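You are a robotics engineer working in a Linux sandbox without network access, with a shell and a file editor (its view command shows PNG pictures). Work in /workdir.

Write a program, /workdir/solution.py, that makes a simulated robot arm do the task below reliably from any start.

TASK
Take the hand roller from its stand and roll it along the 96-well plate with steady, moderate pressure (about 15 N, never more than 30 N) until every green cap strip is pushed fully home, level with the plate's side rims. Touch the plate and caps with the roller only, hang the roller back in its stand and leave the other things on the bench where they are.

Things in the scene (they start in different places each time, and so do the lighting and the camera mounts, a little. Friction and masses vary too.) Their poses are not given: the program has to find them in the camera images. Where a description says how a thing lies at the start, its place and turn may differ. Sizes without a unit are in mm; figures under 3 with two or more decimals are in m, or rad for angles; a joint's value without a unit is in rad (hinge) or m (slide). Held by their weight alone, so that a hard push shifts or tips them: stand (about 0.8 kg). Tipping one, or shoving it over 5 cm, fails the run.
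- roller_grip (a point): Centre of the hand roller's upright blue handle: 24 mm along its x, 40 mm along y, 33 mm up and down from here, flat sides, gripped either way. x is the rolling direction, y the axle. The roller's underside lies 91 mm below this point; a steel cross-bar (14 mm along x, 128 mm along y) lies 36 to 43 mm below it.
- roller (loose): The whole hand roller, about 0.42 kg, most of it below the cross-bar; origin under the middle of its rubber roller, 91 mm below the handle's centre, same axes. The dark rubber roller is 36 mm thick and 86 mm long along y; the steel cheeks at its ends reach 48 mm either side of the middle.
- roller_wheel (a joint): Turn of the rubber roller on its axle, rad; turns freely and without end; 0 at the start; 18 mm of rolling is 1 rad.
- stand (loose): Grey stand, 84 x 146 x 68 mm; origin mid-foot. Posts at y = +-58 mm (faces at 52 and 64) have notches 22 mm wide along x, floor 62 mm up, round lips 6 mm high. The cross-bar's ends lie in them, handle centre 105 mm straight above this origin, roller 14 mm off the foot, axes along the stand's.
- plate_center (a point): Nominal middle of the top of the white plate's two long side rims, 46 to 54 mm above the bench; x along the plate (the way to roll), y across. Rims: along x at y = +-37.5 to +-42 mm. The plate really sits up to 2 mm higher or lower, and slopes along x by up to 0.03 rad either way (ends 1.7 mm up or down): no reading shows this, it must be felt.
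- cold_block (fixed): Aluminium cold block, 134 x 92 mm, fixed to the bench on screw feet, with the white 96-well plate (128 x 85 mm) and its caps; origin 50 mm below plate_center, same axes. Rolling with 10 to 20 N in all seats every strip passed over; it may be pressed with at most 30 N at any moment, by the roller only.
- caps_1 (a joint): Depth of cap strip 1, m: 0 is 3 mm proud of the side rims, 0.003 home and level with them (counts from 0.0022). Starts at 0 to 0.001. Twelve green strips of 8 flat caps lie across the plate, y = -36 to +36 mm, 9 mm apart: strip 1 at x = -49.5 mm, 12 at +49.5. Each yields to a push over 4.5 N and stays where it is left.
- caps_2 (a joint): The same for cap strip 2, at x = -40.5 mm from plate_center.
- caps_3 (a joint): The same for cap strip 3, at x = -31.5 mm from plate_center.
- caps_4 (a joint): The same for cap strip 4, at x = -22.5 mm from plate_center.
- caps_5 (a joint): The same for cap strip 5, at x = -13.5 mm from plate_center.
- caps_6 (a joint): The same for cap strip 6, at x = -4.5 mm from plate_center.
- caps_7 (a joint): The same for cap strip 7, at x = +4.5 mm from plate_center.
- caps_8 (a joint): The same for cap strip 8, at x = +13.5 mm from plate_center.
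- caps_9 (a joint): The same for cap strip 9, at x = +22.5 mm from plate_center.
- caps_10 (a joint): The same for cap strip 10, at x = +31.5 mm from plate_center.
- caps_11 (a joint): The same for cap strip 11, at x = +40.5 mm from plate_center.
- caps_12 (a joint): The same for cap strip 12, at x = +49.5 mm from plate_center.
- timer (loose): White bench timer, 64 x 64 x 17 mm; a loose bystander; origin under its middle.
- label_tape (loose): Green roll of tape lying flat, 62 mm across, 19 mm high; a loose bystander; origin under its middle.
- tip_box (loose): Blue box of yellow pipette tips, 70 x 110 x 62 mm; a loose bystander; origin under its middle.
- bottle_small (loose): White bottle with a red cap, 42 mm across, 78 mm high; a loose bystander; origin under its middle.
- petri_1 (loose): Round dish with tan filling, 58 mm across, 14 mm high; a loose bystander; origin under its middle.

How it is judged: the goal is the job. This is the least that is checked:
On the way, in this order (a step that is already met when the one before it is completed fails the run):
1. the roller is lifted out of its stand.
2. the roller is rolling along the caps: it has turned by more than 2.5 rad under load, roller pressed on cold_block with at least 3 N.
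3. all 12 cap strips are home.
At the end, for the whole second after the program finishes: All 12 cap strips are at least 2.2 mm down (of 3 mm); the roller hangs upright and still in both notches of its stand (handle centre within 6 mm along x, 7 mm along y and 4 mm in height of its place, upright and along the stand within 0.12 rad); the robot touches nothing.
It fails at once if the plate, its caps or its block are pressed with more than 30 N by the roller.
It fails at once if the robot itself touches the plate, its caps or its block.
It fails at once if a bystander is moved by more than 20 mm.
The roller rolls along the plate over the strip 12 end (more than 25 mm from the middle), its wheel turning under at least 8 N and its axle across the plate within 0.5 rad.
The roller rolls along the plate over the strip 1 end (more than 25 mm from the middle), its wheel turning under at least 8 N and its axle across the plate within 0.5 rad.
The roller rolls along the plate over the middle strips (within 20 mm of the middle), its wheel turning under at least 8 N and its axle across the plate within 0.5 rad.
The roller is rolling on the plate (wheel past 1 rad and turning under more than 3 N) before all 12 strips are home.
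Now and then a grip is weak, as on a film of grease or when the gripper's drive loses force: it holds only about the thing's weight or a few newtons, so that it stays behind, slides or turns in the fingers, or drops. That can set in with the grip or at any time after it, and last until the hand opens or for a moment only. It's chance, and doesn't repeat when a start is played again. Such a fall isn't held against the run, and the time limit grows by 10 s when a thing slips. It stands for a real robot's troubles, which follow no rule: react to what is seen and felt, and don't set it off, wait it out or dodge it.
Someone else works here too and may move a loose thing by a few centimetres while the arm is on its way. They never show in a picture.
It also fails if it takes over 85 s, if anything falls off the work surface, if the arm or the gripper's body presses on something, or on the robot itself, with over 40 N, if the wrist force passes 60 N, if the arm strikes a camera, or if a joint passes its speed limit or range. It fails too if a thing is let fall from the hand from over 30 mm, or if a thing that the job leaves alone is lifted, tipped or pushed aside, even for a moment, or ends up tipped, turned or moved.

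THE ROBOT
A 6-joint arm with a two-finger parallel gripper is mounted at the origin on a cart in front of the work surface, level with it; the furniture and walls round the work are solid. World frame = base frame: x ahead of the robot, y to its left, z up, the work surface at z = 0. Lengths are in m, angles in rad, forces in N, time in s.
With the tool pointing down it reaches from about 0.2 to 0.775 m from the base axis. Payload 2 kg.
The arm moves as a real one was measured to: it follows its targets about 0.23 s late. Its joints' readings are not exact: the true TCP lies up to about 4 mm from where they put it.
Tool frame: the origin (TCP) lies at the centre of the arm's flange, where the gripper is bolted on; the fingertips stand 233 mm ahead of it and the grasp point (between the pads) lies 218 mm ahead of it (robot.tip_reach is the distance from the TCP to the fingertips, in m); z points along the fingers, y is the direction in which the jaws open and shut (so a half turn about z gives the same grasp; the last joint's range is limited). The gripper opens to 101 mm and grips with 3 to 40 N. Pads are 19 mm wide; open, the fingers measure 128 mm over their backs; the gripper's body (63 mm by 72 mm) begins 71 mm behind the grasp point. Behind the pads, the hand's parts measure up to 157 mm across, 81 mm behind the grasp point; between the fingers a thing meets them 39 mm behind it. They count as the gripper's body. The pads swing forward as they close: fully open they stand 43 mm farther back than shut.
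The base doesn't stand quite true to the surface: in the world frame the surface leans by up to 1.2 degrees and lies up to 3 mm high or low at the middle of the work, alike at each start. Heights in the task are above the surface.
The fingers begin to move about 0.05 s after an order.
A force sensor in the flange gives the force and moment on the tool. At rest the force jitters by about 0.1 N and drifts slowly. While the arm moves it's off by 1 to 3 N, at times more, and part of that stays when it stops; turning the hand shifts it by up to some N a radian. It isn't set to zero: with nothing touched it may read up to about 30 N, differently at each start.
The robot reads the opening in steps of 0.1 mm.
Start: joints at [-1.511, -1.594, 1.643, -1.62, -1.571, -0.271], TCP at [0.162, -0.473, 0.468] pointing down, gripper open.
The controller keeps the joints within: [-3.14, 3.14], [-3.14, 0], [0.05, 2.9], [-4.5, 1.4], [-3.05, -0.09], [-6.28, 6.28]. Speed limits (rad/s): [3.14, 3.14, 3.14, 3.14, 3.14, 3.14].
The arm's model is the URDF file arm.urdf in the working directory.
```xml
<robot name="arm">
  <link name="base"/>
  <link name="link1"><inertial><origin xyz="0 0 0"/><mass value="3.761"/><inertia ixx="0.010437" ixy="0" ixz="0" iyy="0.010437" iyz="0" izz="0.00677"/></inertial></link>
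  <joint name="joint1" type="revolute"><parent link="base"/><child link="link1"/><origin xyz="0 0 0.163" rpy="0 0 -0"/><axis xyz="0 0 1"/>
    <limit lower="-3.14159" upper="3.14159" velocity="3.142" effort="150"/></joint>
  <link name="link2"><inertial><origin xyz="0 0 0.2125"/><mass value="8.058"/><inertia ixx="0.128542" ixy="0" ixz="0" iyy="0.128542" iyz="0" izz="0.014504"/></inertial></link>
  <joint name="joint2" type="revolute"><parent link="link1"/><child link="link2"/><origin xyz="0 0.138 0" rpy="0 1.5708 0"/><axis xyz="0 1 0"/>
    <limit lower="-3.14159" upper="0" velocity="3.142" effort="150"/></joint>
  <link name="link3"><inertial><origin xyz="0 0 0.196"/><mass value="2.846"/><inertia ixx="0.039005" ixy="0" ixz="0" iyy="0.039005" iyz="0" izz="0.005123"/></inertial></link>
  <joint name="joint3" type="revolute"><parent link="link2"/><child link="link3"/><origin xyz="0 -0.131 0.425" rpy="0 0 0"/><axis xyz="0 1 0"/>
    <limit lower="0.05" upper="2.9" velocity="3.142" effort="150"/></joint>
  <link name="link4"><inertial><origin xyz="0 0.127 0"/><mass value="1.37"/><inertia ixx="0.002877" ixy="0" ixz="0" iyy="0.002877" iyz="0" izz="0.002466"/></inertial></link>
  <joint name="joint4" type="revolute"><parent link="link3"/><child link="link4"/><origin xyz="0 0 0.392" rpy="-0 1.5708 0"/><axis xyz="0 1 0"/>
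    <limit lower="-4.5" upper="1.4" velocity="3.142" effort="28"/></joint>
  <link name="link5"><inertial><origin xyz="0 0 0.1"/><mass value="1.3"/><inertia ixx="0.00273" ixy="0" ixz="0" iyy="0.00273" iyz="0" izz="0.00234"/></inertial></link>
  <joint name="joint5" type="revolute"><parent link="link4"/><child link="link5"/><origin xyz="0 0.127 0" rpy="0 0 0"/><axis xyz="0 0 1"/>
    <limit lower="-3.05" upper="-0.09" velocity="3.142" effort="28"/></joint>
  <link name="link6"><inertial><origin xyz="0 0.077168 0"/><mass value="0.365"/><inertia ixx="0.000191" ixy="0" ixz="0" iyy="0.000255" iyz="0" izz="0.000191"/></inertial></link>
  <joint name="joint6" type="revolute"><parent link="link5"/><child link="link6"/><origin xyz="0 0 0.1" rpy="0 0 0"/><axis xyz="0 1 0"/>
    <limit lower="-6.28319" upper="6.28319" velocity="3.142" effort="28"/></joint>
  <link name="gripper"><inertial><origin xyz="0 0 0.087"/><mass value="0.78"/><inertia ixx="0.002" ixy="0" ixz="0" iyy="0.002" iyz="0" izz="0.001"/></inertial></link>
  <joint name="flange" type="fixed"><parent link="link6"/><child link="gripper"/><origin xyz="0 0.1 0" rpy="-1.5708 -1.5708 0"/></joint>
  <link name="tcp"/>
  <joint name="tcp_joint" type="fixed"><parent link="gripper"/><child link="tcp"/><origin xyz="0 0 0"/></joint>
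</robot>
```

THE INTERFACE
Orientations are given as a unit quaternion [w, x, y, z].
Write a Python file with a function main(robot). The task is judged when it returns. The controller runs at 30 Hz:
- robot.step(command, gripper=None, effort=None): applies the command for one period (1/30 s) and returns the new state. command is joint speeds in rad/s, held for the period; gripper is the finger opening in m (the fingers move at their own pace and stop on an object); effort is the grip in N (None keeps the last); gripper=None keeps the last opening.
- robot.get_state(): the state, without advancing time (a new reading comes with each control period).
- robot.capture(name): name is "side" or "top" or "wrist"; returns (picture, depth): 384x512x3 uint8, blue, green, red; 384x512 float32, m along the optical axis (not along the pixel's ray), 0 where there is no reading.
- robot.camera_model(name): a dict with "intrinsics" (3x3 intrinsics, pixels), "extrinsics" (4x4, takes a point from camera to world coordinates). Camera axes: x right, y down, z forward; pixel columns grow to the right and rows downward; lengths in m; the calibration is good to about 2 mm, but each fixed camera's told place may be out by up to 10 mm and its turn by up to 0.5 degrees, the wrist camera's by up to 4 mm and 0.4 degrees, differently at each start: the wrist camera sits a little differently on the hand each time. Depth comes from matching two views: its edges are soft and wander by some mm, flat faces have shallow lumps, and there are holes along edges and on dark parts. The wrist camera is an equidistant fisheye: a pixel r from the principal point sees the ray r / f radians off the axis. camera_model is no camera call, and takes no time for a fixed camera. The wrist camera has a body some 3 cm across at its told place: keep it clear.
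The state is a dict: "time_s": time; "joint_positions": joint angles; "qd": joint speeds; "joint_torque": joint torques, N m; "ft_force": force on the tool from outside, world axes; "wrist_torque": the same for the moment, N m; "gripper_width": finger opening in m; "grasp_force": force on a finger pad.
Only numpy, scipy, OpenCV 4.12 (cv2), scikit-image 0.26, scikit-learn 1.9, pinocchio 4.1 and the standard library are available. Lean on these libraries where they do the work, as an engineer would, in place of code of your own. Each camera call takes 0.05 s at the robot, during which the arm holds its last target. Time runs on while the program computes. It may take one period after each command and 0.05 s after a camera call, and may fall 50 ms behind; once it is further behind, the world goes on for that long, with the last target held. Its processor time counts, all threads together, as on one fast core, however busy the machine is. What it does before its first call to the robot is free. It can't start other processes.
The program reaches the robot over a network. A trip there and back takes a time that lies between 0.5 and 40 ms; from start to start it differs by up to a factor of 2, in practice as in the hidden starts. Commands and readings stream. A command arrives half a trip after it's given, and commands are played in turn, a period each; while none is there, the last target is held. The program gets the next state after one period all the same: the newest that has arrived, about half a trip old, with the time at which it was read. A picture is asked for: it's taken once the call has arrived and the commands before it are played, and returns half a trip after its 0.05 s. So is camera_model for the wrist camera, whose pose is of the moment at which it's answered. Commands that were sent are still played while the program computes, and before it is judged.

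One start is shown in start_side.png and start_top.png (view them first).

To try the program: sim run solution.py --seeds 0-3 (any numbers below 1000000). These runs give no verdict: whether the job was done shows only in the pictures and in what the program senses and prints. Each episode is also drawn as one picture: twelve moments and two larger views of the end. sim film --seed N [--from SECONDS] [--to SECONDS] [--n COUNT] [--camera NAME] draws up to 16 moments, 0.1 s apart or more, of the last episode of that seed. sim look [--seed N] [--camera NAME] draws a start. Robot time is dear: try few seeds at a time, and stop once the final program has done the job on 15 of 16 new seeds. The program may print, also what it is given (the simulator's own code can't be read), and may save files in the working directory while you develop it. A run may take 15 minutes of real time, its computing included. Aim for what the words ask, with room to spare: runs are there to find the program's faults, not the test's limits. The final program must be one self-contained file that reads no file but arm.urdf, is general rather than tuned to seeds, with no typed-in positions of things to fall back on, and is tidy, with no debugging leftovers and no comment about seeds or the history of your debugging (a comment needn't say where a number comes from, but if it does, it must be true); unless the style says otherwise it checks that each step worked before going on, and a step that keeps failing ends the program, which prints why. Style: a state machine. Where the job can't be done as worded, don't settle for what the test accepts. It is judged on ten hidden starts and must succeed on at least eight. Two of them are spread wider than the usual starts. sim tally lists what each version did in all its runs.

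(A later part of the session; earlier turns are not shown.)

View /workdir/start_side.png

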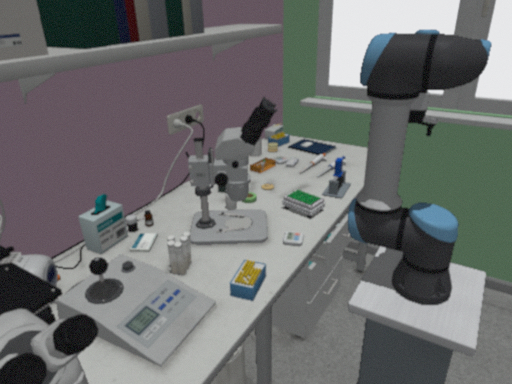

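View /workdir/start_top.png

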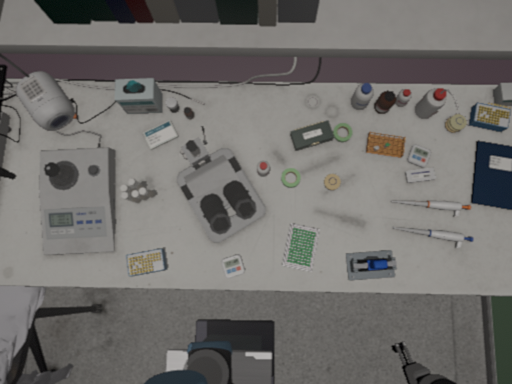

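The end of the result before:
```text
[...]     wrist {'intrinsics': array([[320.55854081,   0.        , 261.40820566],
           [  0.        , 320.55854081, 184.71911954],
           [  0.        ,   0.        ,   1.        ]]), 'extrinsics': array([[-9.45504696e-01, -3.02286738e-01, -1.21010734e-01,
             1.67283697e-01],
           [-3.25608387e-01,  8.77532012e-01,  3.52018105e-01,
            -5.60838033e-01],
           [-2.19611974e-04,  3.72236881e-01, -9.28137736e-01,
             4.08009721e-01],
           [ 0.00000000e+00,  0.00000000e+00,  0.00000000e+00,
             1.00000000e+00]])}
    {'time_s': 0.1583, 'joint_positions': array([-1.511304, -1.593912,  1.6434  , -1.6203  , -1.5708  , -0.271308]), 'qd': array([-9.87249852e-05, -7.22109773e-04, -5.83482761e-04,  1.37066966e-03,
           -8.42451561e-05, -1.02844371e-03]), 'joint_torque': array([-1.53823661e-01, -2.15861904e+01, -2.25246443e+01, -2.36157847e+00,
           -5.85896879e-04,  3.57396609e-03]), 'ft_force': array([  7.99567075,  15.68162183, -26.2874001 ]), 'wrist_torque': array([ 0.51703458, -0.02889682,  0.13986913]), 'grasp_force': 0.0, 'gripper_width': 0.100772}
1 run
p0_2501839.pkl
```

```bash
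cd /workdir; cat > dev/a0.py <<'E'
import numpy as np, pickle, glob, cv2, pinocchio as pin
np.set_printoptions(precision=4,suppress=True)
d=pickle.load(open(glob.glob('data/p0_*')[0],'rb'))
m=pin.buildModelFromUrdf('arm.urdf');D=m.createData()
pin.framesForwardKinematics(m,D,d['s']['joint_positions'])
T=D.oMf[m.getFrameId('tcp')].homogeneous
print(T); print(np.linalg.inv(T)@d['wrist'][2]['extrinsics'])
img,dep,c=d['top'];K=c['intrinsics'];E=c['extrinsics']
v,u=np.mgrid[:384,:512]
P=np.stack([(u-K[0,2])/K[0,0]*dep,(v-K[1,2])/K[1,1]*dep,dep],-1)@E[:3,:3].T+E[:3,3]
z=P[...,2].copy();z[dep==0]=-1
o=cv2.applyColorMap(np.clip((z+.02)/.2*255,0,255).astype(np.uint8),cv2.COLORMAP_TURBO);o[dep==0]=0
dw=d['wrist'][1];w=cv2.applyColorMap(np.clip(dw/.6*255,0,255).astype(np.uint8),cv2.COLORMAP_TURBO);w[dw==0]=0
cv2.imwrite('m.png',np.vstack([np.hstack([o,w]),np.hstack([cv2.resize(o[150:300,220:420],(512,384),interpolation=0),cv2.resize(img[150:300,220:420],(512,384),interpolation=0)])]))
for p in [(235,314),(256,380),(215,218),(205,252),(160,302),(280,300),(30,300),(80,300)]:print(p,P[p],cv2.cvtColor(img,cv2.COLOR_BGR2HSV)[p])
M=(z>.12)&(P[...,0]<.75)&(P[...,0]>.3)&(abs(P[...,1])<.3);print(P[M].min(0),P[M].max(0))
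E
python dev/a0.py
```

View /workdir/m.png

```text
[[ 0.3248 -0.9458 -0.      0.1624]
 [-0.9458 -0.3248 -0.     -0.4729]
 [ 0.      0.     -1.      0.4685]
 [ 0.      0.      0.      1.    ]]
[[ 0.0009 -0.9281 -0.3722  0.0848]
 [ 1.      0.0009  0.0001  0.024 ]
 [ 0.0002 -0.3722  0.9281  0.0605]
 [ 0.      0.      0.      1.    ]]
(235, 314) [ 0.5047 -0.2727  0.0489] [ 50  32 142]
(256, 380) [ 0.4387 -0.4488  0.1371] [108 189 136]
(215, 218) [ 0.409  -0.1114  1.387 ] [150  17  15]
(205, 252) [ 0.5411 -0.0907  0.4496] [15 10 53]
(160, 302) [ 0.733  -0.2363  0.0827] [  1 169 146]
(280, 300) [ 0.3678 -0.2318  0.0013] [ 21  16 156]
(30, 300) [ 0.8522 -0.1845  0.6256] [ 18  18 143]
(80, 300) [ 1.0274 -0.2407  0.0112] [19 21 98]
[ 0.4762 -0.1103  0.1203] [0.7486 0.1046 0.4569]
```

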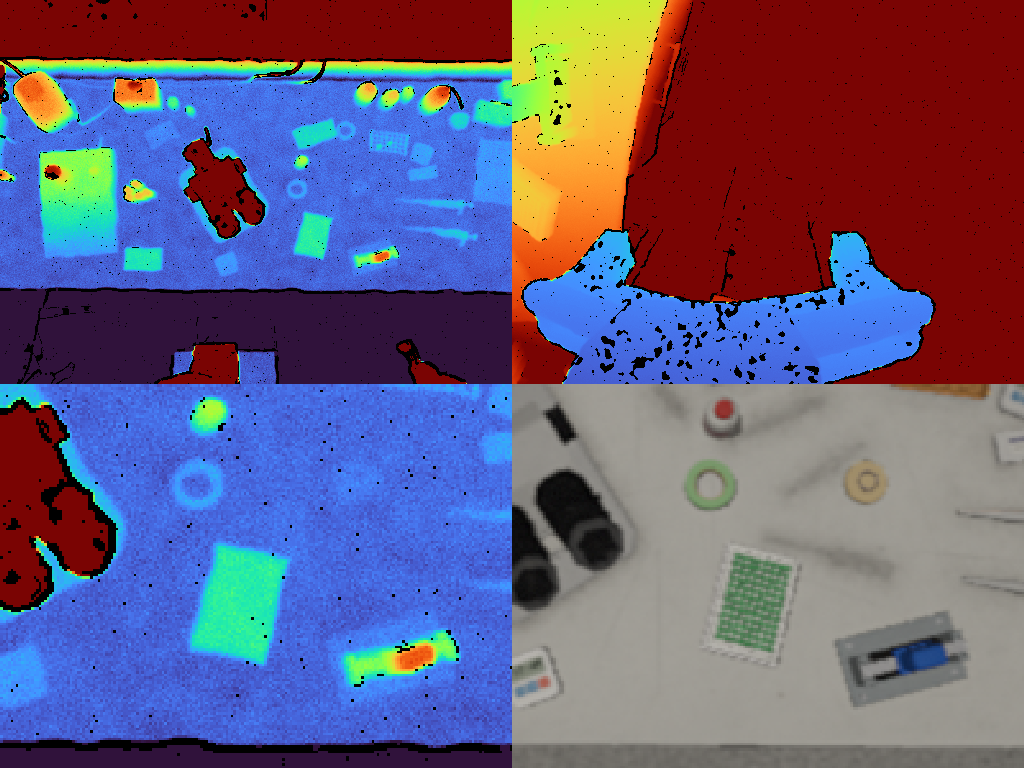

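```bash
cd /workdir; cat > dev/lib.py <<'E'
import numpy as np, pickle, time, cv2, pinocchio as pin
from scipy.spatial.transform import Rotation as Rot
np.set_printoptions(precision=4,suppress=True,linewidth=160)
DT=1/30
class Arm:
    def __init__(s,robot):
        s.r=robot; s.m=pin.buildModelFromUrdf('arm.urdf'); s.d=s.m.createData(); s.f=s.m.getFrameId('tcp')
        s.st=robot.get_state(); s.q=s.st['joint_positions'].copy(); s.log=[]; s.pics=[]; s.tag=''
    def fk(s,q):
        pin.framesForwardKinematics(s.m,s.d,q); return s.d.oMf[s.f].homogeneous.copy()
    def ik(s,T,q):
        q=q.copy()
        for _ in range(20):
            C=s.fk(q); e=np.r_[T[:3,3]-C[:3,3],pin.log3(T[:3,:3]@C[:3,:3].T)]
            if np.linalg.norm(e)<1e-7:break
            q+=np.linalg.solve(pin.computeFrameJacobian(s.m,s.d,q,s.f,pin.LOCAL_WORLD_ALIGNED),e)
        return q
    def go(s,T,**k):
        q=s.ik(T,s.q); s.st=s.r.step((q-s.q)/DT,**k); s.q=q; s.log.append((s.tag,T.copy(),s.fk(s.st['joint_positions']),dict(s.st)))
    def wait(s,t,**k):
        T=s.fk(s.q)
        for _ in range(int(t/DT)): s.go(T,**k)
    def move(s,T,v=.2):
        A=s.fk(s.q); w=pin.log3(T[:3,:3]@A[:3,:3].T); d=T[:3,3]-A[:3,3]
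        n=int(max(np.linalg.norm(d)/v*1.5,np.linalg.norm(w)/.8*1.5,.5)/DT)
        for i in range(1,n+1):
            u=i/n;u=u*u*(3-2*u);B=np.eye(4);B[:3,:3]=pin.exp3(w*u)@A[:3,:3];B[:3,3]=A[:3,3]+u*d;s.go(B)
    def snap(s,name,cam='wrist'):
        i,d=s.r.capture(cam); s.pics.append((name,i,d,s.r.camera_model(cam),s.fk(s.st['joint_positions']))); return s.pics[-1][1:4]
    def save(s,n): pickle.dump((s.log,s.pics),open('data/%s.pkl'%n,'wb'))
def cloud(dep,c,fish):
    K=c['intrinsics'];E=c['extrinsics'];v,u=np.mgrid[:384,:512]
    x=(u-K[0,2])/K[0,0];y=(v-K[1,2])/K[1,1]
    if fish:
        r=np.hypot(x,y)+1e-9;k=np.tan(r)/r;x=x*k;y=y*k
    return np.stack([x*dep,y*dep,dep],-1)@E[:3,:3].T+E[:3,3]
def down(p,yaw):
    T=np.eye(4);c,s=np.cos(yaw),np.sin(yaw)
    T[:3,1]=[-c,-s,0];T[:3,2]=[0,0,-1];T[:3,0]=np.cross(T[:3,1],T[:3,2]);T[:3,3]=p;return T
E
cat > dev/p1.py <<'E'
def main(robot):
    a=Arm(robot); a.snap('top','top'); a.snap('start')
    H=np.array([.4387,-.445,.105]); yaw=.25; Pc=np.array([.5047,-.2727,.05]); py=-.2
    print(down(H,yaw))
    def off(y,x,yy): return np.array([np.cos(y)*x-np.sin(y)*yy,np.sin(y)*x+np.cos(y)*yy,0])
    for n,p,y in [('s_hi',H+[0,0,.218+.12],yaw),('s_off',H+off(yaw,0,.1)+[0,0,.218+.09],yaw),('p_hi',Pc+[0,0,.218+.091+.08],py),('p_lo',Pc+[0,0,.218+.091+.02],py),('p_up',Pc+[0,0,.218+.091+.1],py),('s_up',H+[0,0,.218+.09],yaw),('s_lo',H+[0,0,.218+.03],yaw)]:
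        a.tag=n;a.move(down(p,y));a.wait(.6);a.snap(n)
    a.save('p1')
E
cat dev/lib.py dev/p1.py > dev/run.py; sim run dev/run.py --seeds 0
cat > dev/show.py <<'E'
import sys,pickle;sys.path.insert(0,'dev')
from lib import *
log,pics=pickle.load(open('data/%s.pkl'%sys.argv[1],'rb'))
t=[]
for n,i,d,c,T in pics:
    if n not in sys.argv[2:]:continue
    z=cloud(d,c,n!='top')[...,2];o=cv2.applyColorMap(np.clip((z+.01)/.2*255,0,255).astype(np.uint8),cv2.COLORMAP_TURBO);o[d==0]=0
    t.append(np.vstack([cv2.putText(i.copy(),n,(5,20),0,.7,(0,0,255),2),o]))
cv2.imwrite('m.png',np.hstack(t))
E
python dev/show.py p1 s_off p_lo s_up s_lo
```

View /workdir/m.png

```text
seed 0: ran (12.72 s)
  peaks (forces smoothed over 0.04 s; joint_speed as a share of its limit): {'wrist_N': 0.68, 'joint_speed': 0.32}
  printed:
    [[ 0.2474 -0.9689  0.      0.4387]
     [-0.9689 -0.2474  0.     -0.445 ]
     [ 0.      0.     -1.      0.105 ]
     [ 0.      0.      0.      1.    ]]
seed 0 drawn, picture: /workdir/pics/film_2_0.png
1 run
```

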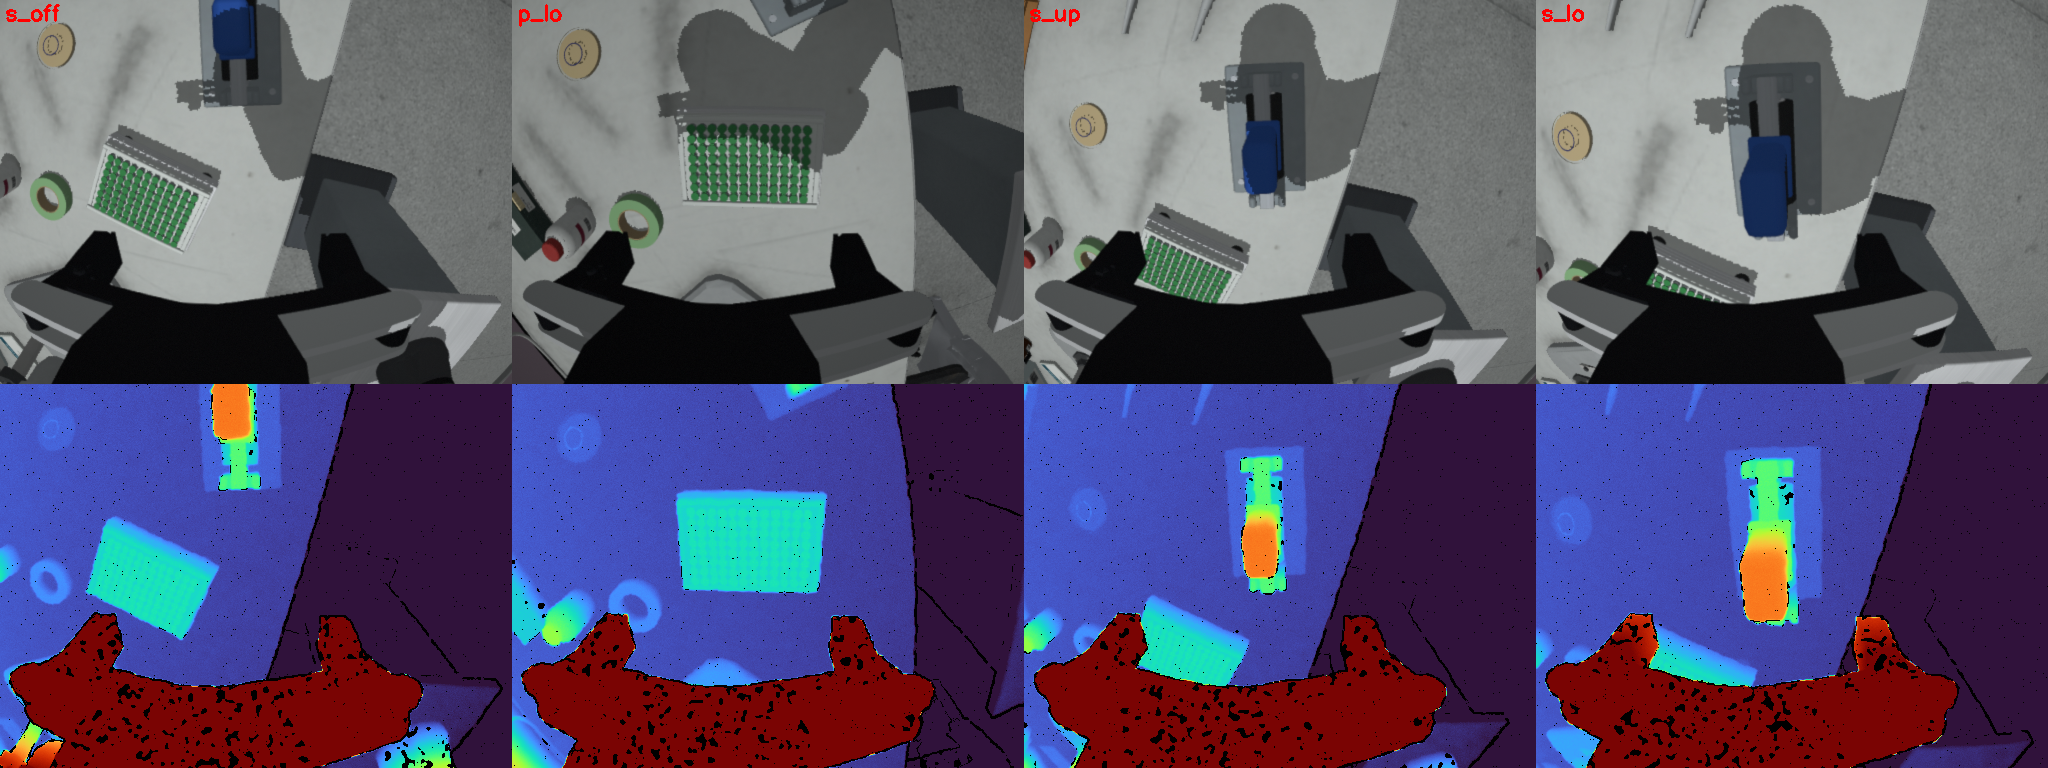

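```bash
cd /workdir; cat > dev/a1.py <<'E'
import sys,pickle;sys.path.insert(0,'dev')
from lib import *
log,pics=pickle.load(open('data/p1.pkl','rb'))
pc={p[0]:p[1:] for p in pics}
def plane(P):
    M=abs(P[:,2])<.015
    for t in (.006,.003,.002):
        c=np.linalg.lstsq(np.c_[P[M,:2]-[.5,-.3],np.ones(M.sum())],P[M,2],rcond=None)[0];r=P[:,2]-np.c_[P[:,:2]-[.5,-.3],np.ones(len(P))]@c;M=abs(r)<t
    return c,r[M].std()
for n,(i,d,c,T) in pc.items():
    P=cloud(d,c,n!='top')[d>0];P=P[(P[:,0]>.36)&(P[:,0]<.8)&(abs(P[:,1]+.3)<.3)]
    print(n,*plane(P), (np.linalg.inv(T)@c['extrinsics'])[:3,3])
def scatter(P,C,ax,sc=4000,sz=(700,700)):
    im=np.full((*sz,3),255,np.uint8)
    for k in range(-8,9):
        cv2.line(im,(350+k*40,0),(350+k*40,700),(220,220,220));cv2.line(im,(0,350+k*40),(700,350+k*40),(220,220,220))
    o=np.argsort(P[:,2])
    for p,c in zip(P[o],C[o]): cv2.circle(im,(int(350+p[ax[0]]*sc),int(350-p[ax[1]]*sc)),1,tuple(map(int,c)),-1)
    return im
rows=[]
for n in ['s_lo']:
    i,d,c,T=pc[n];P=(cloud(d,c,1)[d>0]-[.4387,-.445,.07])@Rot.from_euler('z',.25).as_matrix();M=(abs(P[:,0])<.06)&(abs(P[:,1])<.09)&(P[:,2]<.08)
    C=i[d>0][M];P=P[M];H=cv2.applyColorMap(((P[:,2]+.075)/.15*255).clip(0,255).astype(np.uint8)[:,None],cv2.COLORMAP_TURBO)[:,0]
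    rows.append(np.hstack([scatter(P,H,(0,1)),scatter(P,C,(1,2)),scatter(P,C,(0,2))]))
rows.append(np.hstack([cv2.resize(pc['s_lo'][0][50:250,140:340],(700,700),interpolation=2),cv2.resize(pc['start'][0][0:200,0:200],(700,700),interpolation=2),cv2.resize(pc['p_lo'][0][70:240,155:325],(700,700),interpolation=2)]))
cv2.imwrite('m.png',np.vstack(rows))
for k in range(0,len(log),6):
    t,T,A,s=log[k];print(t,round(s['time_s'],3),T[:3,3],(A-T)[:3,3]*1e3,s['ft_force'],s['wrist_torque'])
E
python dev/a1.py
```

View /workdir/m.png

```text
top [ 0.0071 -0.0025  0.0037] 0.001134491254036052 [-0.2618 -0.3506 -0.9185]
start [ 0.0156 -0.0024  0.0065] 0.0008171456618058635 [0.0848 0.024  0.0605]
s_hi [ 0.0178 -0.0026  0.0052] 0.000784372993759269 [0.0848 0.0239 0.0605]
s_off [ 0.0177 -0.0022  0.0054] 0.0007616767518818054 [0.0847 0.024  0.0605]
p_hi [ 0.0193 -0.0046  0.0048] 0.0007825929411624737 [0.0847 0.0239 0.0605]
p_lo [ 0.0191 -0.0043  0.0047] 0.0007369158919165613 [0.0848 0.024  0.0605]
p_up [ 0.0192 -0.0044  0.0049] 0.0007947002806015831 [0.0848 0.024  0.0604]
s_up [ 0.0177 -0.0025  0.0052] 0.0007622197960887989 [0.0848 0.024  0.0605]
s_lo [ 0.0175 -0.0023  0.0051] 0.0007221184184104378 [0.0848 0.024  0.0605]
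s_hi 0.142 [ 0.1626 -0.4729  0.4685] [-0.2143 -0.0255  0.0186] [  8.2491  15.6869 -26.1452] [ 0.5132 -0.0199  0.1553]
s_hi 0.342 [ 0.1722 -0.4719  0.4676] [-8.4945 -0.8639  0.7933] [  7.2648  15.5032 -26.0722] [0.4984 0.0344 0.1445]
s_hi 0.542 [ 0.1938 -0.4697  0.4656] [-20.6329  -2.1512   1.9235] [  6.8834  15.4973 -26.7851] [0.5101 0.0613 0.1459]
s_hi 0.742 [ 0.2243 -0.4666  0.4628] [-30.9951  -3.3522   2.8829] [  6.4282  15.3511 -26.3846] [0.5084 0.0391 0.146 ]
s_hi 0.942 [ 0.2609 -0.4629  0.4594] [-38.3649  -4.2769   3.6059] [  7.1487  14.7688 -26.5943] [0.5254 0.0043 0.1416]
s_hi 1.142 [ 0.3006 -0.4589  0.4557] [-42.4986  -4.8699   4.0327] [  7.7927  15.9667 -26.2386] [0.5211 0.0013 0.1574]
s_hi 1.342 [ 0.3402 -0.4549  0.4521] [-43.3295  -5.055    4.1569] [  7.4669  15.7932 -27.1599] [ 0.5206 -0.0042  0.1439]
s_hi 1.542 [ 0.3768 -0.4513  0.4487] [-40.8332  -4.8074   3.9644] [  7.6985  16.1114 -26.414 ] [ 0.5432 -0.0029  0.1562]
s_hi 1.742 [ 0.4074 -0.4482  0.4459] [-35.018   -4.135    3.4101] [  8.5948  15.8916 -26.2018] [ 0.5404 -0.0496  0.1565]
s_hi 1.942 [ 0.4289 -0.446   0.4439] [-25.8768  -3.0341   2.5153] [  8.9569  15.7011 -26.4661] [ 0.5661 -0.0617  0.1539]
s_hi 2.142 [ 0.4385 -0.445   0.443 ] [-13.4557  -1.5784   1.2811] [  8.1551  16.1328 -26.3571] [ 0.5583 -0.0737  0.145 ]
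s_hi 2.342 [ 0.4387 -0.445   0.443 ] [-3.1013 -0.3645  0.2682] [  8.5535  15.7696 -26.5301] [ 0.5263 -0.0637  0.1408]
s_hi 2.542 [ 0.4387 -0.445   0.443 ] [-0.5585 -0.0634  0.0494] [  7.8799  15.4287 -26.4372] [ 0.5385 -0.0285  0.1598]
s_hi 2.742 [ 0.4387 -0.445   0.443 ] [-0.0919 -0.0076  0.0144] [  8.2041  15.4591 -26.5563] [ 0.527  -0.0296  0.148 ]
s_off 2.992 [ 0.4357 -0.4333  0.4394] [  2.7878 -11.0192   3.3819] [  8.2722  14.9381 -26.2923] [ 0.4784 -0.0408  0.1507]
s_off 3.192 [ 0.4271 -0.3997  0.429 ] [  8.0554 -31.4687   9.7151] [  8.6625  14.204  -25.8097] [ 0.4541 -0.063   0.1588]
s_off 3.392 [ 0.4181 -0.3644  0.4181] [  9.7253 -37.0447  11.6988] [  7.9693  14.8671 -25.9202] [ 0.51   -0.0395  0.1669]
s_off 3.592 [ 0.414  -0.3481  0.413 ] [  5.7816 -21.3839   6.983 ] [  8.3475  16.1063 -26.5067] [ 0.62   -0.0339  0.1432]
s_off 3.792 [ 0.414  -0.3481  0.413 ] [ 1.3451 -4.6782  1.6698] [  8.5294  15.2114 -26.138 ] [ 0.5784 -0.039   0.1428]
s_off 3.992 [ 0.414  -0.3481  0.413 ] [ 0.251  -0.8477  0.3345] [  8.3699  15.7294 -26.0018] [ 0.5439 -0.0282  0.1575]
s_off 4.192 [ 0.414  -0.3481  0.413 ] [ 0.0504 -0.1475  0.0593] [  8.4036  15.4325 -26.1634] [ 0.5355 -0.0394  0.1593]
p_hi 4.45 [ 0.4254 -0.3386  0.4163] [-10.3236  -8.6078  -2.9756] [  8.4081  15.1187 -26.6968] [0.4795 0.0166 0.1479]
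p_hi 4.65 [ 0.4518 -0.3167  0.4238] [-25.0205 -21.0072  -7.1888] [  8.6407  14.8815 -26.8272] [0.499  0.007  0.1501]
p_hi 4.85 [ 0.4812 -0.2923  0.4323] [-30.445  -25.9077  -8.7868] [  9.2989  14.0297 -26.9065] [ 0.5429 -0.0547  0.157 ]
p_hi 5.05 [ 0.5016 -0.2753  0.4381] [-23.6093 -20.2972  -6.7843] [ 10.0939  14.3378 -26.6967] [ 0.6144 -0.1409  0.1557]
p_hi 5.25 [ 0.5047 -0.2727  0.439 ] [-7.526  -6.5622 -2.1072] [ 10.7424  13.2153 -26.116 ] [ 0.6445 -0.1985  0.165 ]
p_hi 5.45 [ 0.5047 -0.2727  0.439 ] [-1.4216 -1.2368 -0.4048] [ 10.6508  13.9142 -26.1497] [ 0.6111 -0.1793  0.1569]
p_hi 5.65 [ 0.5047 -0.2727  0.439 ] [-0.2458 -0.227  -0.0677] [ 10.4173  14.0764 -26.3068] [ 0.6097 -0.1572  0.1706]
p_lo 5.9 [ 0.5047 -0.2727  0.4328] [-0.0155 -0.0216  6.1575] [ 10.7025  13.8204 -26.141 ] [ 0.5973 -0.1453  0.1656]
p_lo 6.1 [ 0.5047 -0.2727  0.4001] [ 0.0797 -0.062  29.4449] [ 11.1372  14.8391 -24.9929] [ 0.6155 -0.1627  0.166 ]
p_lo 6.3 [ 0.5047 -0.2727  0.379 ] [ 0.2623 -0.2348 23.6972] [ 10.235   13.6909 -26.0182] [ 0.6161 -0.1466  0.1733]
p_lo 6.5 [ 0.5047 -0.2727  0.379 ] [ 0.1183 -0.1236  5.277 ] [ 10.4803  14.1209 -26.3147] [ 0.6003 -0.16    0.1619]
p_lo 6.7 [ 0.5047 -0.2727  0.379 ] [ 0.0316 -0.0263  0.9659] [ 11.3029  14.5856 -25.9173] [ 0.6203 -0.1604  0.1732]
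p_lo 6.9 [ 0.5047 -0.2727  0.379 ] [ 0.006  -0.0065  0.1603] [ 10.6334  14.4147 -25.6565] [ 0.6256 -0.165   0.1775]
p_up 7.158 [ 0.5047 -0.2727  0.3997] [ -0.0032  -0.0088 -18.7072] [ 11.1978  14.7355 -26.2184] [ 0.5932 -0.1576  0.1657]
p_up 7.358 [ 0.5047 -0.2727  0.4383] [  0.2103  -0.1898 -37.242 ] [ 11.2041  14.3559 -26.8166] [ 0.6123 -0.1503  0.1755]
p_up 7.558 [ 0.5047 -0.2727  0.459 ] [  0.4008  -0.3606 -25.0968] [ 11.3268  14.6137 -26.3355] [ 0.6106 -0.1564  0.1637]
p_up 7.758 [ 0.5047 -0.2727  0.459 ] [ 0.1558 -0.1303 -5.5164] [ 11.0525  14.5919 -26.0238] [ 0.6209 -0.1556  0.1777]
p_up 7.958 [ 0.5047 -0.2727  0.459 ] [ 0.0363 -0.0141 -1.0015] [ 10.9102  14.1845 -26.6878] [ 0.596  -0.1594  0.1801]
p_up 8.158 [ 0.5047 -0.2727  0.459 ] [ 0.0095 -0.0081 -0.1677] [ 11.1696  14.3162 -26.6247] [ 0.6082 -0.1719  0.1803]
s_up 8.408 [ 0.501  -0.2822  0.4565] [3.3116 8.6441 2.3165] [ 10.9536  14.6159 -26.3136] [ 0.6518 -0.1637  0.1574]
s_up 8.608 [ 0.4916 -0.3069  0.4499] [ 8.9948 23.3055  6.2882] [ 11.0441  14.4771 -26.6872] [ 0.6826 -0.1778  0.1768]
s_up 8.808 [ 0.4787 -0.3405  0.4409] [13.3489 34.1295  9.1905] [ 11.0024  15.4101 -26.5795] [ 0.664  -0.1428  0.1719]
s_up 9.008 [ 0.4647 -0.3772  0.4311] [15.3825 38.8406 10.4657] [ 10.2912  15.2384 -25.4939] [ 0.6087 -0.1072  0.1757]
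s_up 9.208 [ 0.4518 -0.4108  0.4221] [14.8011 37.0885 10.0041] [  8.9213  14.6479 -27.0357] [ 0.5847 -0.0824  0.1539]
s_up 9.408 [ 0.4424 -0.4355  0.4155] [11.5231 28.7629  7.7643] [  8.6257  15.412  -25.1341] [ 0.5324 -0.0482  0.1598]
s_up 9.608 [ 0.4387 -0.445   0.413 ] [ 5.5822 13.8786  3.7343] [  9.6166  15.0571 -25.4469] [ 0.4804 -0.0141  0.1444]
s_up 9.808 [ 0.4387 -0.445   0.413 ] [1.1967 2.9434 0.7433] [  8.6841  15.4971 -25.996 ] [ 0.5126 -0.0442  0.1636]
s_up 10.008 [ 0.4387 -0.445   0.413 ] [0.2093 0.5149 0.1297] [  8.3083  15.7179 -26.1866] [ 0.5495 -0.0377  0.156 ]
s_up 10.208 [ 0.4387 -0.445   0.413 ] [0.0413 0.0835 0.0148] [  8.6299  16.0591 -26.1545] [ 0.5461 -0.0563  0.1654]
s_lo 10.467 [ 0.4387 -0.445   0.3919] [ 0.0033  0.0041 18.9678] [  9.0556  16.3567 -25.4385] [ 0.554  -0.0411  0.1501]
s_lo 10.667 [ 0.4387 -0.445   0.3592] [ 0.1367 -0.2055 31.8867] [  9.1472  15.2043 -24.6219] [ 0.5402 -0.0592  0.1524]
s_lo 10.867 [ 0.4387 -0.445   0.353 ] [ 0.1445 -0.2317 11.8267] [  7.894   15.1353 -26.551 ] [ 0.5254 -0.0536  0.1392]
s_lo 11.067 [ 0.4387 -0.445   0.353 ] [ 0.048  -0.0784  2.2837] [  8.5287  15.6589 -26.2515] [ 0.5329 -0.0362  0.1485]
s_lo 11.267 [ 0.4387 -0.445   0.353 ] [ 0.0136 -0.0101  0.4025] [  8.0953  15.5364 -26.0063] [ 0.5361 -0.0198  0.1462]
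```

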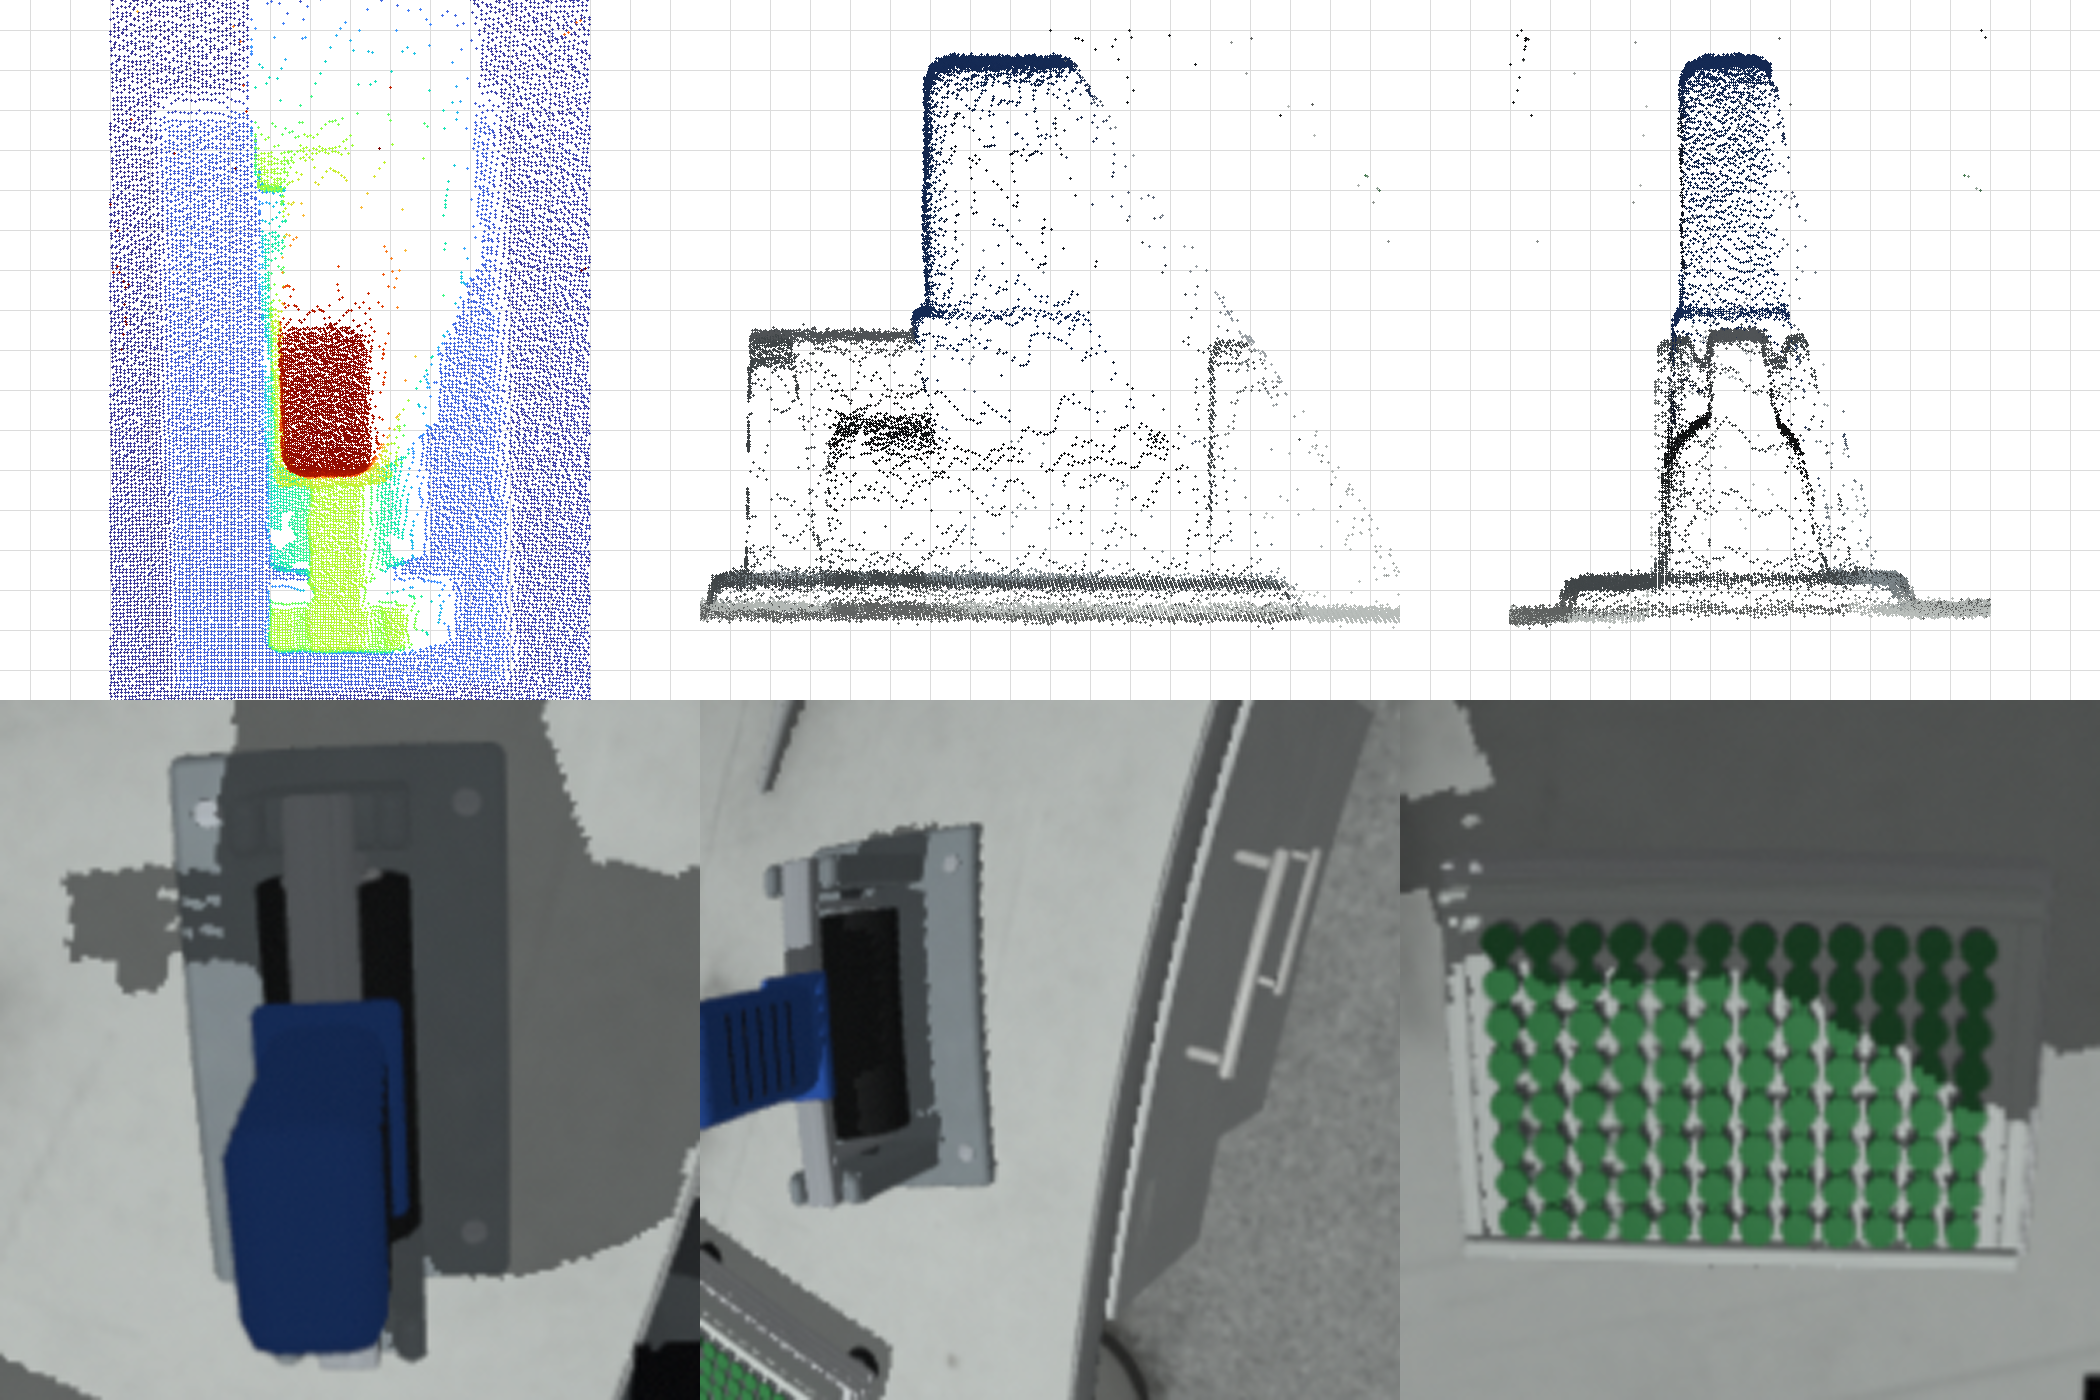

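```bash
cd /workdir; cat > dev/part1.py <<'E'
"""Seat the cap strips of a 96-well plate with a hand roller, then hang the roller up again.

The top camera finds the plate and the stand roughly. The wrist camera then measures the
plate, the stand and the roller in the hand, so its mounting error cancels between them.
The flange force sensor sets the rolling pressure. A state machine (Job) runs the steps.

Poses are 4x4 matrices. A roller pose has its origin at the centre of the handle.
"""
import cv2
import numpy as np
import pinocchio as pin
from scipy import ndimage

DT = 1 / 30
MM = 1e-3

# Geometry of the things, m.
HANDLE_THICKNESS = 0.024
HANDLE_WIDTH = 0.040
ROLLER_DROP = 0.091          # handle centre to the underside of the rubber
HANG_HEIGHT = 0.105          # handle centre above the stand's origin
CAP_FIELD = np.array([0.107, 0.072])
GRASP_REACH = 0.218          # flange to grasp point
FINGER_REACH = 0.238         # nothing of the hand lies beyond this
OPEN = 0.101


class StepFailed(Exception):
    """A step did not work; `state` names the state that deals with it."""

    def __init__(self, why, state=None):
        super().__init__(why)
        self.state = state


# ---------------------------------------------------------------- poses

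def pose(rotation=np.eye(3), position=(0, 0, 0)):
    result = np.eye(4)
    result[:3, :3], result[:3, 3] = rotation, position
    return result


def shift(x=0.0, y=0.0, z=0.0):
    return pose(position=(x, y, z))


def turn(x=0.0, y=0.0, z=0.0):
    return pose(pin.exp3(np.array([x, y, z], float)))


def upright(position, x_hint, up):
    """The pose with z along `up` and x as near to `x_hint` as that allows."""
    y = np.cross(up, x_hint)
    y /= np.linalg.norm(y)
    return pose(np.column_stack([np.cross(y, up), y, up]), position)


def facing_ahead(frame):
    """Of a symmetric thing's two poses, the one whose x points away from the robot."""
    return frame if frame[0, 0] >= 0 else frame @ turn(z=np.pi)


def to_local(frame, points):
    return (points - frame[:3, 3]) @ frame[:3, :3]


def to_world(frame, points):
    return points @ frame[:3, :3].T + frame[:3, 3]


def difference(a, b):
    """Offset and rotation vector of pose b, in the axes of pose a."""
    relative = np.linalg.inv(a) @ b
    return relative[:3, 3], pin.log3(relative[:3, :3])


def agree(a, b, distance, angle):
    offset, rotation = difference(a, b)
    return np.linalg.norm(offset) < distance and np.linalg.norm(rotation) < angle


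# The tool in the roller's frame: jaws on the handle's wide faces, camera looking along the axle.
GRIP = pose([[0, -1, 0], [-1, 0, 0], [0, 0, -1]], (0, 0, GRASP_REACH))


# ---------------------------------------------------------------- shape models

def box_distance(points, centre, half, radius=0.0):
    """Signed distance to a box with rounded edges; the box is given in mm."""
    q = np.abs(points - np.multiply(centre, MM)) - (np.array(half) - radius) * MM
    outside = np.maximum(q, 0)
    inside = np.minimum(np.maximum(np.maximum(q[:, 0], q[:, 1]), q[:, 2]), 0)
    return np.sqrt(np.einsum("ij,ij->i", outside, outside)) + inside - radius * MM


def mirrored(points):
    return np.column_stack([np.abs(points[:, :2]), points[:, 2]])


def roller_distance(points):
    p = mirrored(points)
    rubber = np.maximum(np.hypot(p[:, 0], p[:, 2] + 0.073) - 0.018, p[:, 1] - 0.043)
    return np.minimum.reduce([
        box_distance(p, (0, 0, 0), (12, 20, 33), 4),             # handle
        box_distance(p, (0, 0, -33), (15, 23, 3), 1),            # its collar
        box_distance(p, (0, 0, -39.5), (7, 64, 3.5)),            # cross-bar
        box_distance(p, (0, 46, -61), (8, 2, 20)),               # cheeks
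        rubber])


def stand_distance(points):
    p = mirrored(points)
    return np.minimum.reduce([
        box_distance(p, (0, 0, 4), (42, 73, 4)),                 # foot
        box_distance(p, (0, 58, 31), (19, 6, 31)),               # posts
        box_distance(p, (15, 58, 62), (4, 6, 6), 3)])            # lips


def fit_shape(distance, points, guess, free=range(6), gates=(0.012, 0.006, 0.003)):
    """Robust fit of a shape's pose to points; returns the pose and the points that lie on it.

    `free` lists the motions allowed: 0-2 shifts along and 3-5 turns about the shape's axes.
    """
    free, frame = list(free), guess
    near = points[distance(to_local(frame, points)) < 2 * gates[0]]
    sample = near[::max(1, len(near) // 1500)]
    if len(sample) < 30:
        return frame, sample[:0]
    for gate in np.repeat(gates, 5):
        local = to_local(frame, sample)
        d = distance(local)
        normal = np.column_stack([distance(local + e) - d for e in np.eye(3) * 1e-5]) / 1e-5
        jacobian = np.column_stack([normal, np.cross(local, normal)])[:, free]
        weighted = jacobian.T * np.clip(1 - (d / gate) ** 2, 0, None) ** 2
        damping = np.diag(np.array([1, 1, 1, 2e-3, 2e-3, 2e-3])[free])
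        step = np.zeros(6)
        step[free] = np.linalg.solve(weighted @ jacobian + damping, weighted @ d)
        frame = frame @ shift(*step[:3]) @ turn(*step[3:])
    return frame, near[np.abs(distance(to_local(frame, near))) < 0.002]


# ---------------------------------------------------------------- perception

class View:
    """One picture as world points, each with its colour."""

    def __init__(self, picture, depth, intrinsics, camera, fisheye):
        # Leave out holes and the smeared readings along depth edges.
        filled = np.where(depth > 0, depth, cv2.medianBlur(depth, 3))
        step = cv2.morphologyEx(filled, cv2.MORPH_GRADIENT, np.ones((3, 3), np.uint8))
        rows, columns = np.nonzero((depth > 0) & (step < 0.04 * depth))
        x = (columns - intrinsics[0, 2]) / intrinsics[0, 0]
        y = (rows - intrinsics[1, 2]) / intrinsics[1, 1]
        if fisheye:
            angle = np.maximum(np.hypot(x, y), 1e-9)
            stretch = np.tan(angle) / angle
            x, y = x * stretch, y * stretch
        rays = np.column_stack([x, y, np.ones_like(x)])
        self.points = to_world(camera, rays * depth[rows, columns, None])
        hue, saturation, value = cv2.cvtColor(picture, cv2.COLOR_BGR2HSV)[rows, columns].T
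        self.green = (hue > 45) & (hue < 90) & (saturation > 70) & (value > 20)
        self.blue = (hue > 98) & (hue < 128) & (saturation > 110) & (value > 25)


def fit_bench(view, near, radius):
    """The bench surface round a point, as a pose whose z is the surface's normal."""
    points = view.points[::5]
    points = points[np.linalg.norm(points[:, :2] - near[:2], axis=1) < radius]
    points = points[np.abs(points[:, 2]) < 0.03]
    if len(points) < 200:
        raise StepFailed("the bench is not in view")
    design = np.column_stack([points[:, :2] - near[:2], np.ones(len(points))])
    plane = np.array([0, 0, np.median(points[:, 2])])
    for gate in (0.006, 0.004, 0.003, 0.002, 0.002):
        flat = np.abs(design @ plane - points[:, 2]) < gate
        plane = np.linalg.lstsq(design[flat], points[flat, 2], rcond=None)[0]
    up = np.array([-plane[0], -plane[1], 1])
    return upright((near[0], near[1], plane[2]), (1, 0, 0), up / np.linalg.norm(up))


def clusters(points, cell):
    """Groups of points that hang together when seen from above, largest first."""
    if len(points) == 0:
        return []
    index = ((points[:, :2] - points[:, :2].min(0)) / cell).astype(int)
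    grid = np.zeros(index.max(0) + 1, bool)
    grid[tuple(index.T)] = True
    labels, count = ndimage.label(grid, np.ones((3, 3)))
    label = labels[tuple(index.T)]
    return sorted((points[label == i + 1] for i in range(count)), key=len, reverse=True)


def find_plate(view, bench, tolerance):
    """Pose of the middle of the cap tops, x along the plate."""
    green = to_local(bench, view.points[view.green])
    for caps in clusters(green[(green[:, 2] > 0.035) & (green[:, 2] < 0.07)], 0.006):
        if len(caps) < 100:
            break
        centre, size, degrees = cv2.minAreaRect(caps[:, :2].astype(np.float32))
        if np.abs(np.sort(size)[::-1] - CAP_FIELD).max() < tolerance:
            yaw = np.radians(degrees + (90 if size[0] < size[1] else 0))
            return facing_ahead(bench @ shift(*centre, np.median(caps[:, 2])) @ turn(z=yaw))
    raise StepFailed("the plate's green caps are not in view")


def search_stand(view, bench, reach):
    """Best match of the stand's height pattern within `reach` of the bench pose's origin."""
    cell, margin = 0.003, 34
    half = int(reach / cell) + margin
    local = to_local(bench, view.points)
    local = local[(np.abs(local[:, :2]).max(1) < half * cell) & (local[:, 2] > -0.01)]
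    index = np.round(local[:, :2] / cell).astype(int) + half
    layers = []
    for low, high in ((-0.01, 0.004), (0.004, 0.013), (0.052, 0.076)):
        layer = np.zeros((2 * half + 1,) * 2, np.float32)
        layer[tuple(index[(local[:, 2] > low) & (local[:, 2] <= high)].T)] = 1
        layers.append(layer)
    u, v = np.mgrid[-margin:margin + 1, -margin:margin + 1] * cell
    best = (-np.inf, None)
    for yaw in np.arange(-np.pi / 2, np.pi / 2, 0.1):
        x = np.abs(u * np.cos(yaw) + v * np.sin(yaw))
        y = np.abs(v * np.cos(yaw) - u * np.sin(yaw))
        foot = 1.0 * ((x < 0.042) & (y < 0.073))
        posts = 1.0 * ((x < 0.020) & (np.abs(y - 0.058) < 0.008))
        middle = 1.0 * ((x < 0.020) & (y < 0.066))
        patterns = (-foot, foot - posts - 0.5 * (1 - foot), 4 * posts - (1 - middle))
        score = sum(cv2.matchTemplate(layer, pattern.astype(np.float32), cv2.TM_CCORR)
                    for layer, pattern in zip(layers, patterns))
        if score.max() > best[0]:
            offset = (np.array(np.unravel_index(score.argmax(), score.shape)) + margin - half) * cell
            best = (score.max(), bench @ shift(*offset) @ turn(z=yaw))
    return best


def find_loaded_stand(view, bench):
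    """Rough pose of the stand, looked for under everything blue at the handle's height."""
    blue = to_local(bench, view.points[view.blue])
    tops = clusters(blue[(blue[:, 2] > 0.115) & (blue[:, 2] < 0.155)], 0.008)
    found = [search_stand(view, bench @ shift(*top[:, :2].mean(0)), 0.02)
             for top in tops[:5] if len(top) > 10]
    score, stand = max(found, key=lambda match: match[0], default=(0, None))
    if score < 150:
        raise StepFailed("the roller's stand is not in view")
    return facing_ahead(stand)


def measure_stand(view, guess):
    """Exact pose of the stand, which may have been moved from `guess`, from a wrist view."""
    bench = fit_bench(view, guess[:3, 3], 0.2)
    score, stand = search_stand(view, bench, 0.08)
    if score < 150:
        raise StepFailed("the stand is not in view")
    local = to_local(stand, view.points)
    roller_room = (np.abs(local[:, 1]) < 0.050) & (local[:, 2] > 0.013)
    bar_room = (np.abs(local[:, 0]) < 0.010) & (local[:, 2] > 0.064)
    keep = (local[:, 2] > 0.004) & (local[:, 2] < 0.072) & ~roller_room & ~bar_room
    stand, _ = fit_shape(stand_distance, view.points[keep], stand, (0, 1, 2, 5), (0.006, 0.003))
    return facing_ahead(stand)
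E
cat > dev/a2.py <<'E'
import sys,pickle,time;sys.path.insert(0,'dev')
from part1 import *
np.set_printoptions(precision=4,suppress=True,linewidth=160)
log,pics=pickle.load(open('data/p1.pkl','rb'))
def sh(T):return np.r_[T[:3,3]*1e3,pin.log3(T[:3,:3])]
for n,i,d,c,T in pics:
    t=time.process_time();v=View(i,d,c['intrinsics'],c['extrinsics'],n!='top');print(n,time.process_time()-t)
    try:
        if n=='top':
            b=fit_bench(v,np.array([.55,-.1,0]),.5);P=find_plate(v,b,.015);S=find_loaded_stand(v,b);print(sh(b),sh(P),sh(S),time.process_time()-t)
        elif n[0]=='p':
            print('  plate',sh(find_plate(v,fit_bench(v,P[:3,3],.2),.006)),time.process_time()-t)
        else:
            S2=measure_stand(v,S);print('  stand',sh(S2),search_stand(v,fit_bench(v,S[:3,3],.2),.08)[0],time.process_time()-t)
            pts=v.points[stand_distance(to_local(S2,v.points))>.003]
            R,inl=fit_shape(roller_distance,pts,S2@shift(z=.105));print('  roller',sh(R),len(inl),sh(np.linalg.inv(S2)@R),time.process_time()-t)
    except StepFailed as e:print(e)
E
python dev/a2.py
```

```text
top 0.07160347899999997
[ 550.     -100.        3.799    -0.0012   -0.0073    0.    ] [ 505.6078 -270.7971   52.8      -0.0003   -0.0074   -0.2453] [ 439.0371 -458.6244    3.4291   -0.0021   -0.0071    0.2292] 0.7094147930000001
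start 0.11250816499999994
  stand [ 437.8849 -452.5068    5.8177   -0.0043   -0.0157    0.28  ] 829.0 1.067922944
  roller [ 435.5386 -452.2282  110.7752   -0.001    -0.0127    0.2794] 2630 [ -0.6188   0.2416 104.982    0.0037   0.0024  -0.0007] 1.470942245
s_hi 0.07751212799999996
  stand [ 438.8054 -456.539     4.4911   -0.0046   -0.017     0.2767] 983.0 1.0638155390000001
  roller [ 438.1368 -456.0902  109.1942   -0.011     0.001     0.2818] 2469 [  1.1667  -0.1068 104.6997  -0.0038   0.0186   0.0052] 1.4428438870000004
s_off 0.06715498400000008
  stand [ 440.5698 -457.1382    4.5561   -0.0048   -0.0172    0.2712] 669.5 1.0397175330000001
  roller [ 439.9511 -457.3889  109.3835   -0.0054   -0.0002    0.2859] 2665 [  1.0482  -0.8131 104.8211   0.0018   0.0168   0.0147] 1.4009841080000003
p_hi 0.07834236199999989
  plate [ 503.8472 -269.9387   55.9004   -0.0022   -0.0195   -0.2279] 0.11216980599999982
p_lo 0.06665131899999999
  plate [ 503.5791 -269.9975   55.9714   -0.002    -0.0195   -0.2269] 0.12577629099999932
p_up 0.06530874499999939
  plate [ 503.8413 -269.6134   55.9577   -0.002    -0.0195   -0.228 ] 0.09858229600000001
s_up 0.06466215699999989
  stand [ 438.8297 -457.0573    4.4736   -0.0048   -0.017     0.2861] 968.5 1.0431187179999997
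  roller [ 437.8463 -456.1784  109.183    -0.0084   -0.0023    0.2756] 3072 [  0.9866   0.3673 104.7124  -0.0015   0.015   -0.0104] 1.3901767349999998
s_lo 0.06446260100000067
  stand [ 438.1648 -456.7914    4.3255   -0.0048   -0.0171    0.2861] 783.0 1.0303059950000009
  roller [ 437.4933 -456.4961  109.1097   -0.0097   -0.0024    0.277 ] 5205 [  1.1374  -0.2741 104.7802  -0.0028   0.0153  -0.009 ] 1.3445786159999997
```

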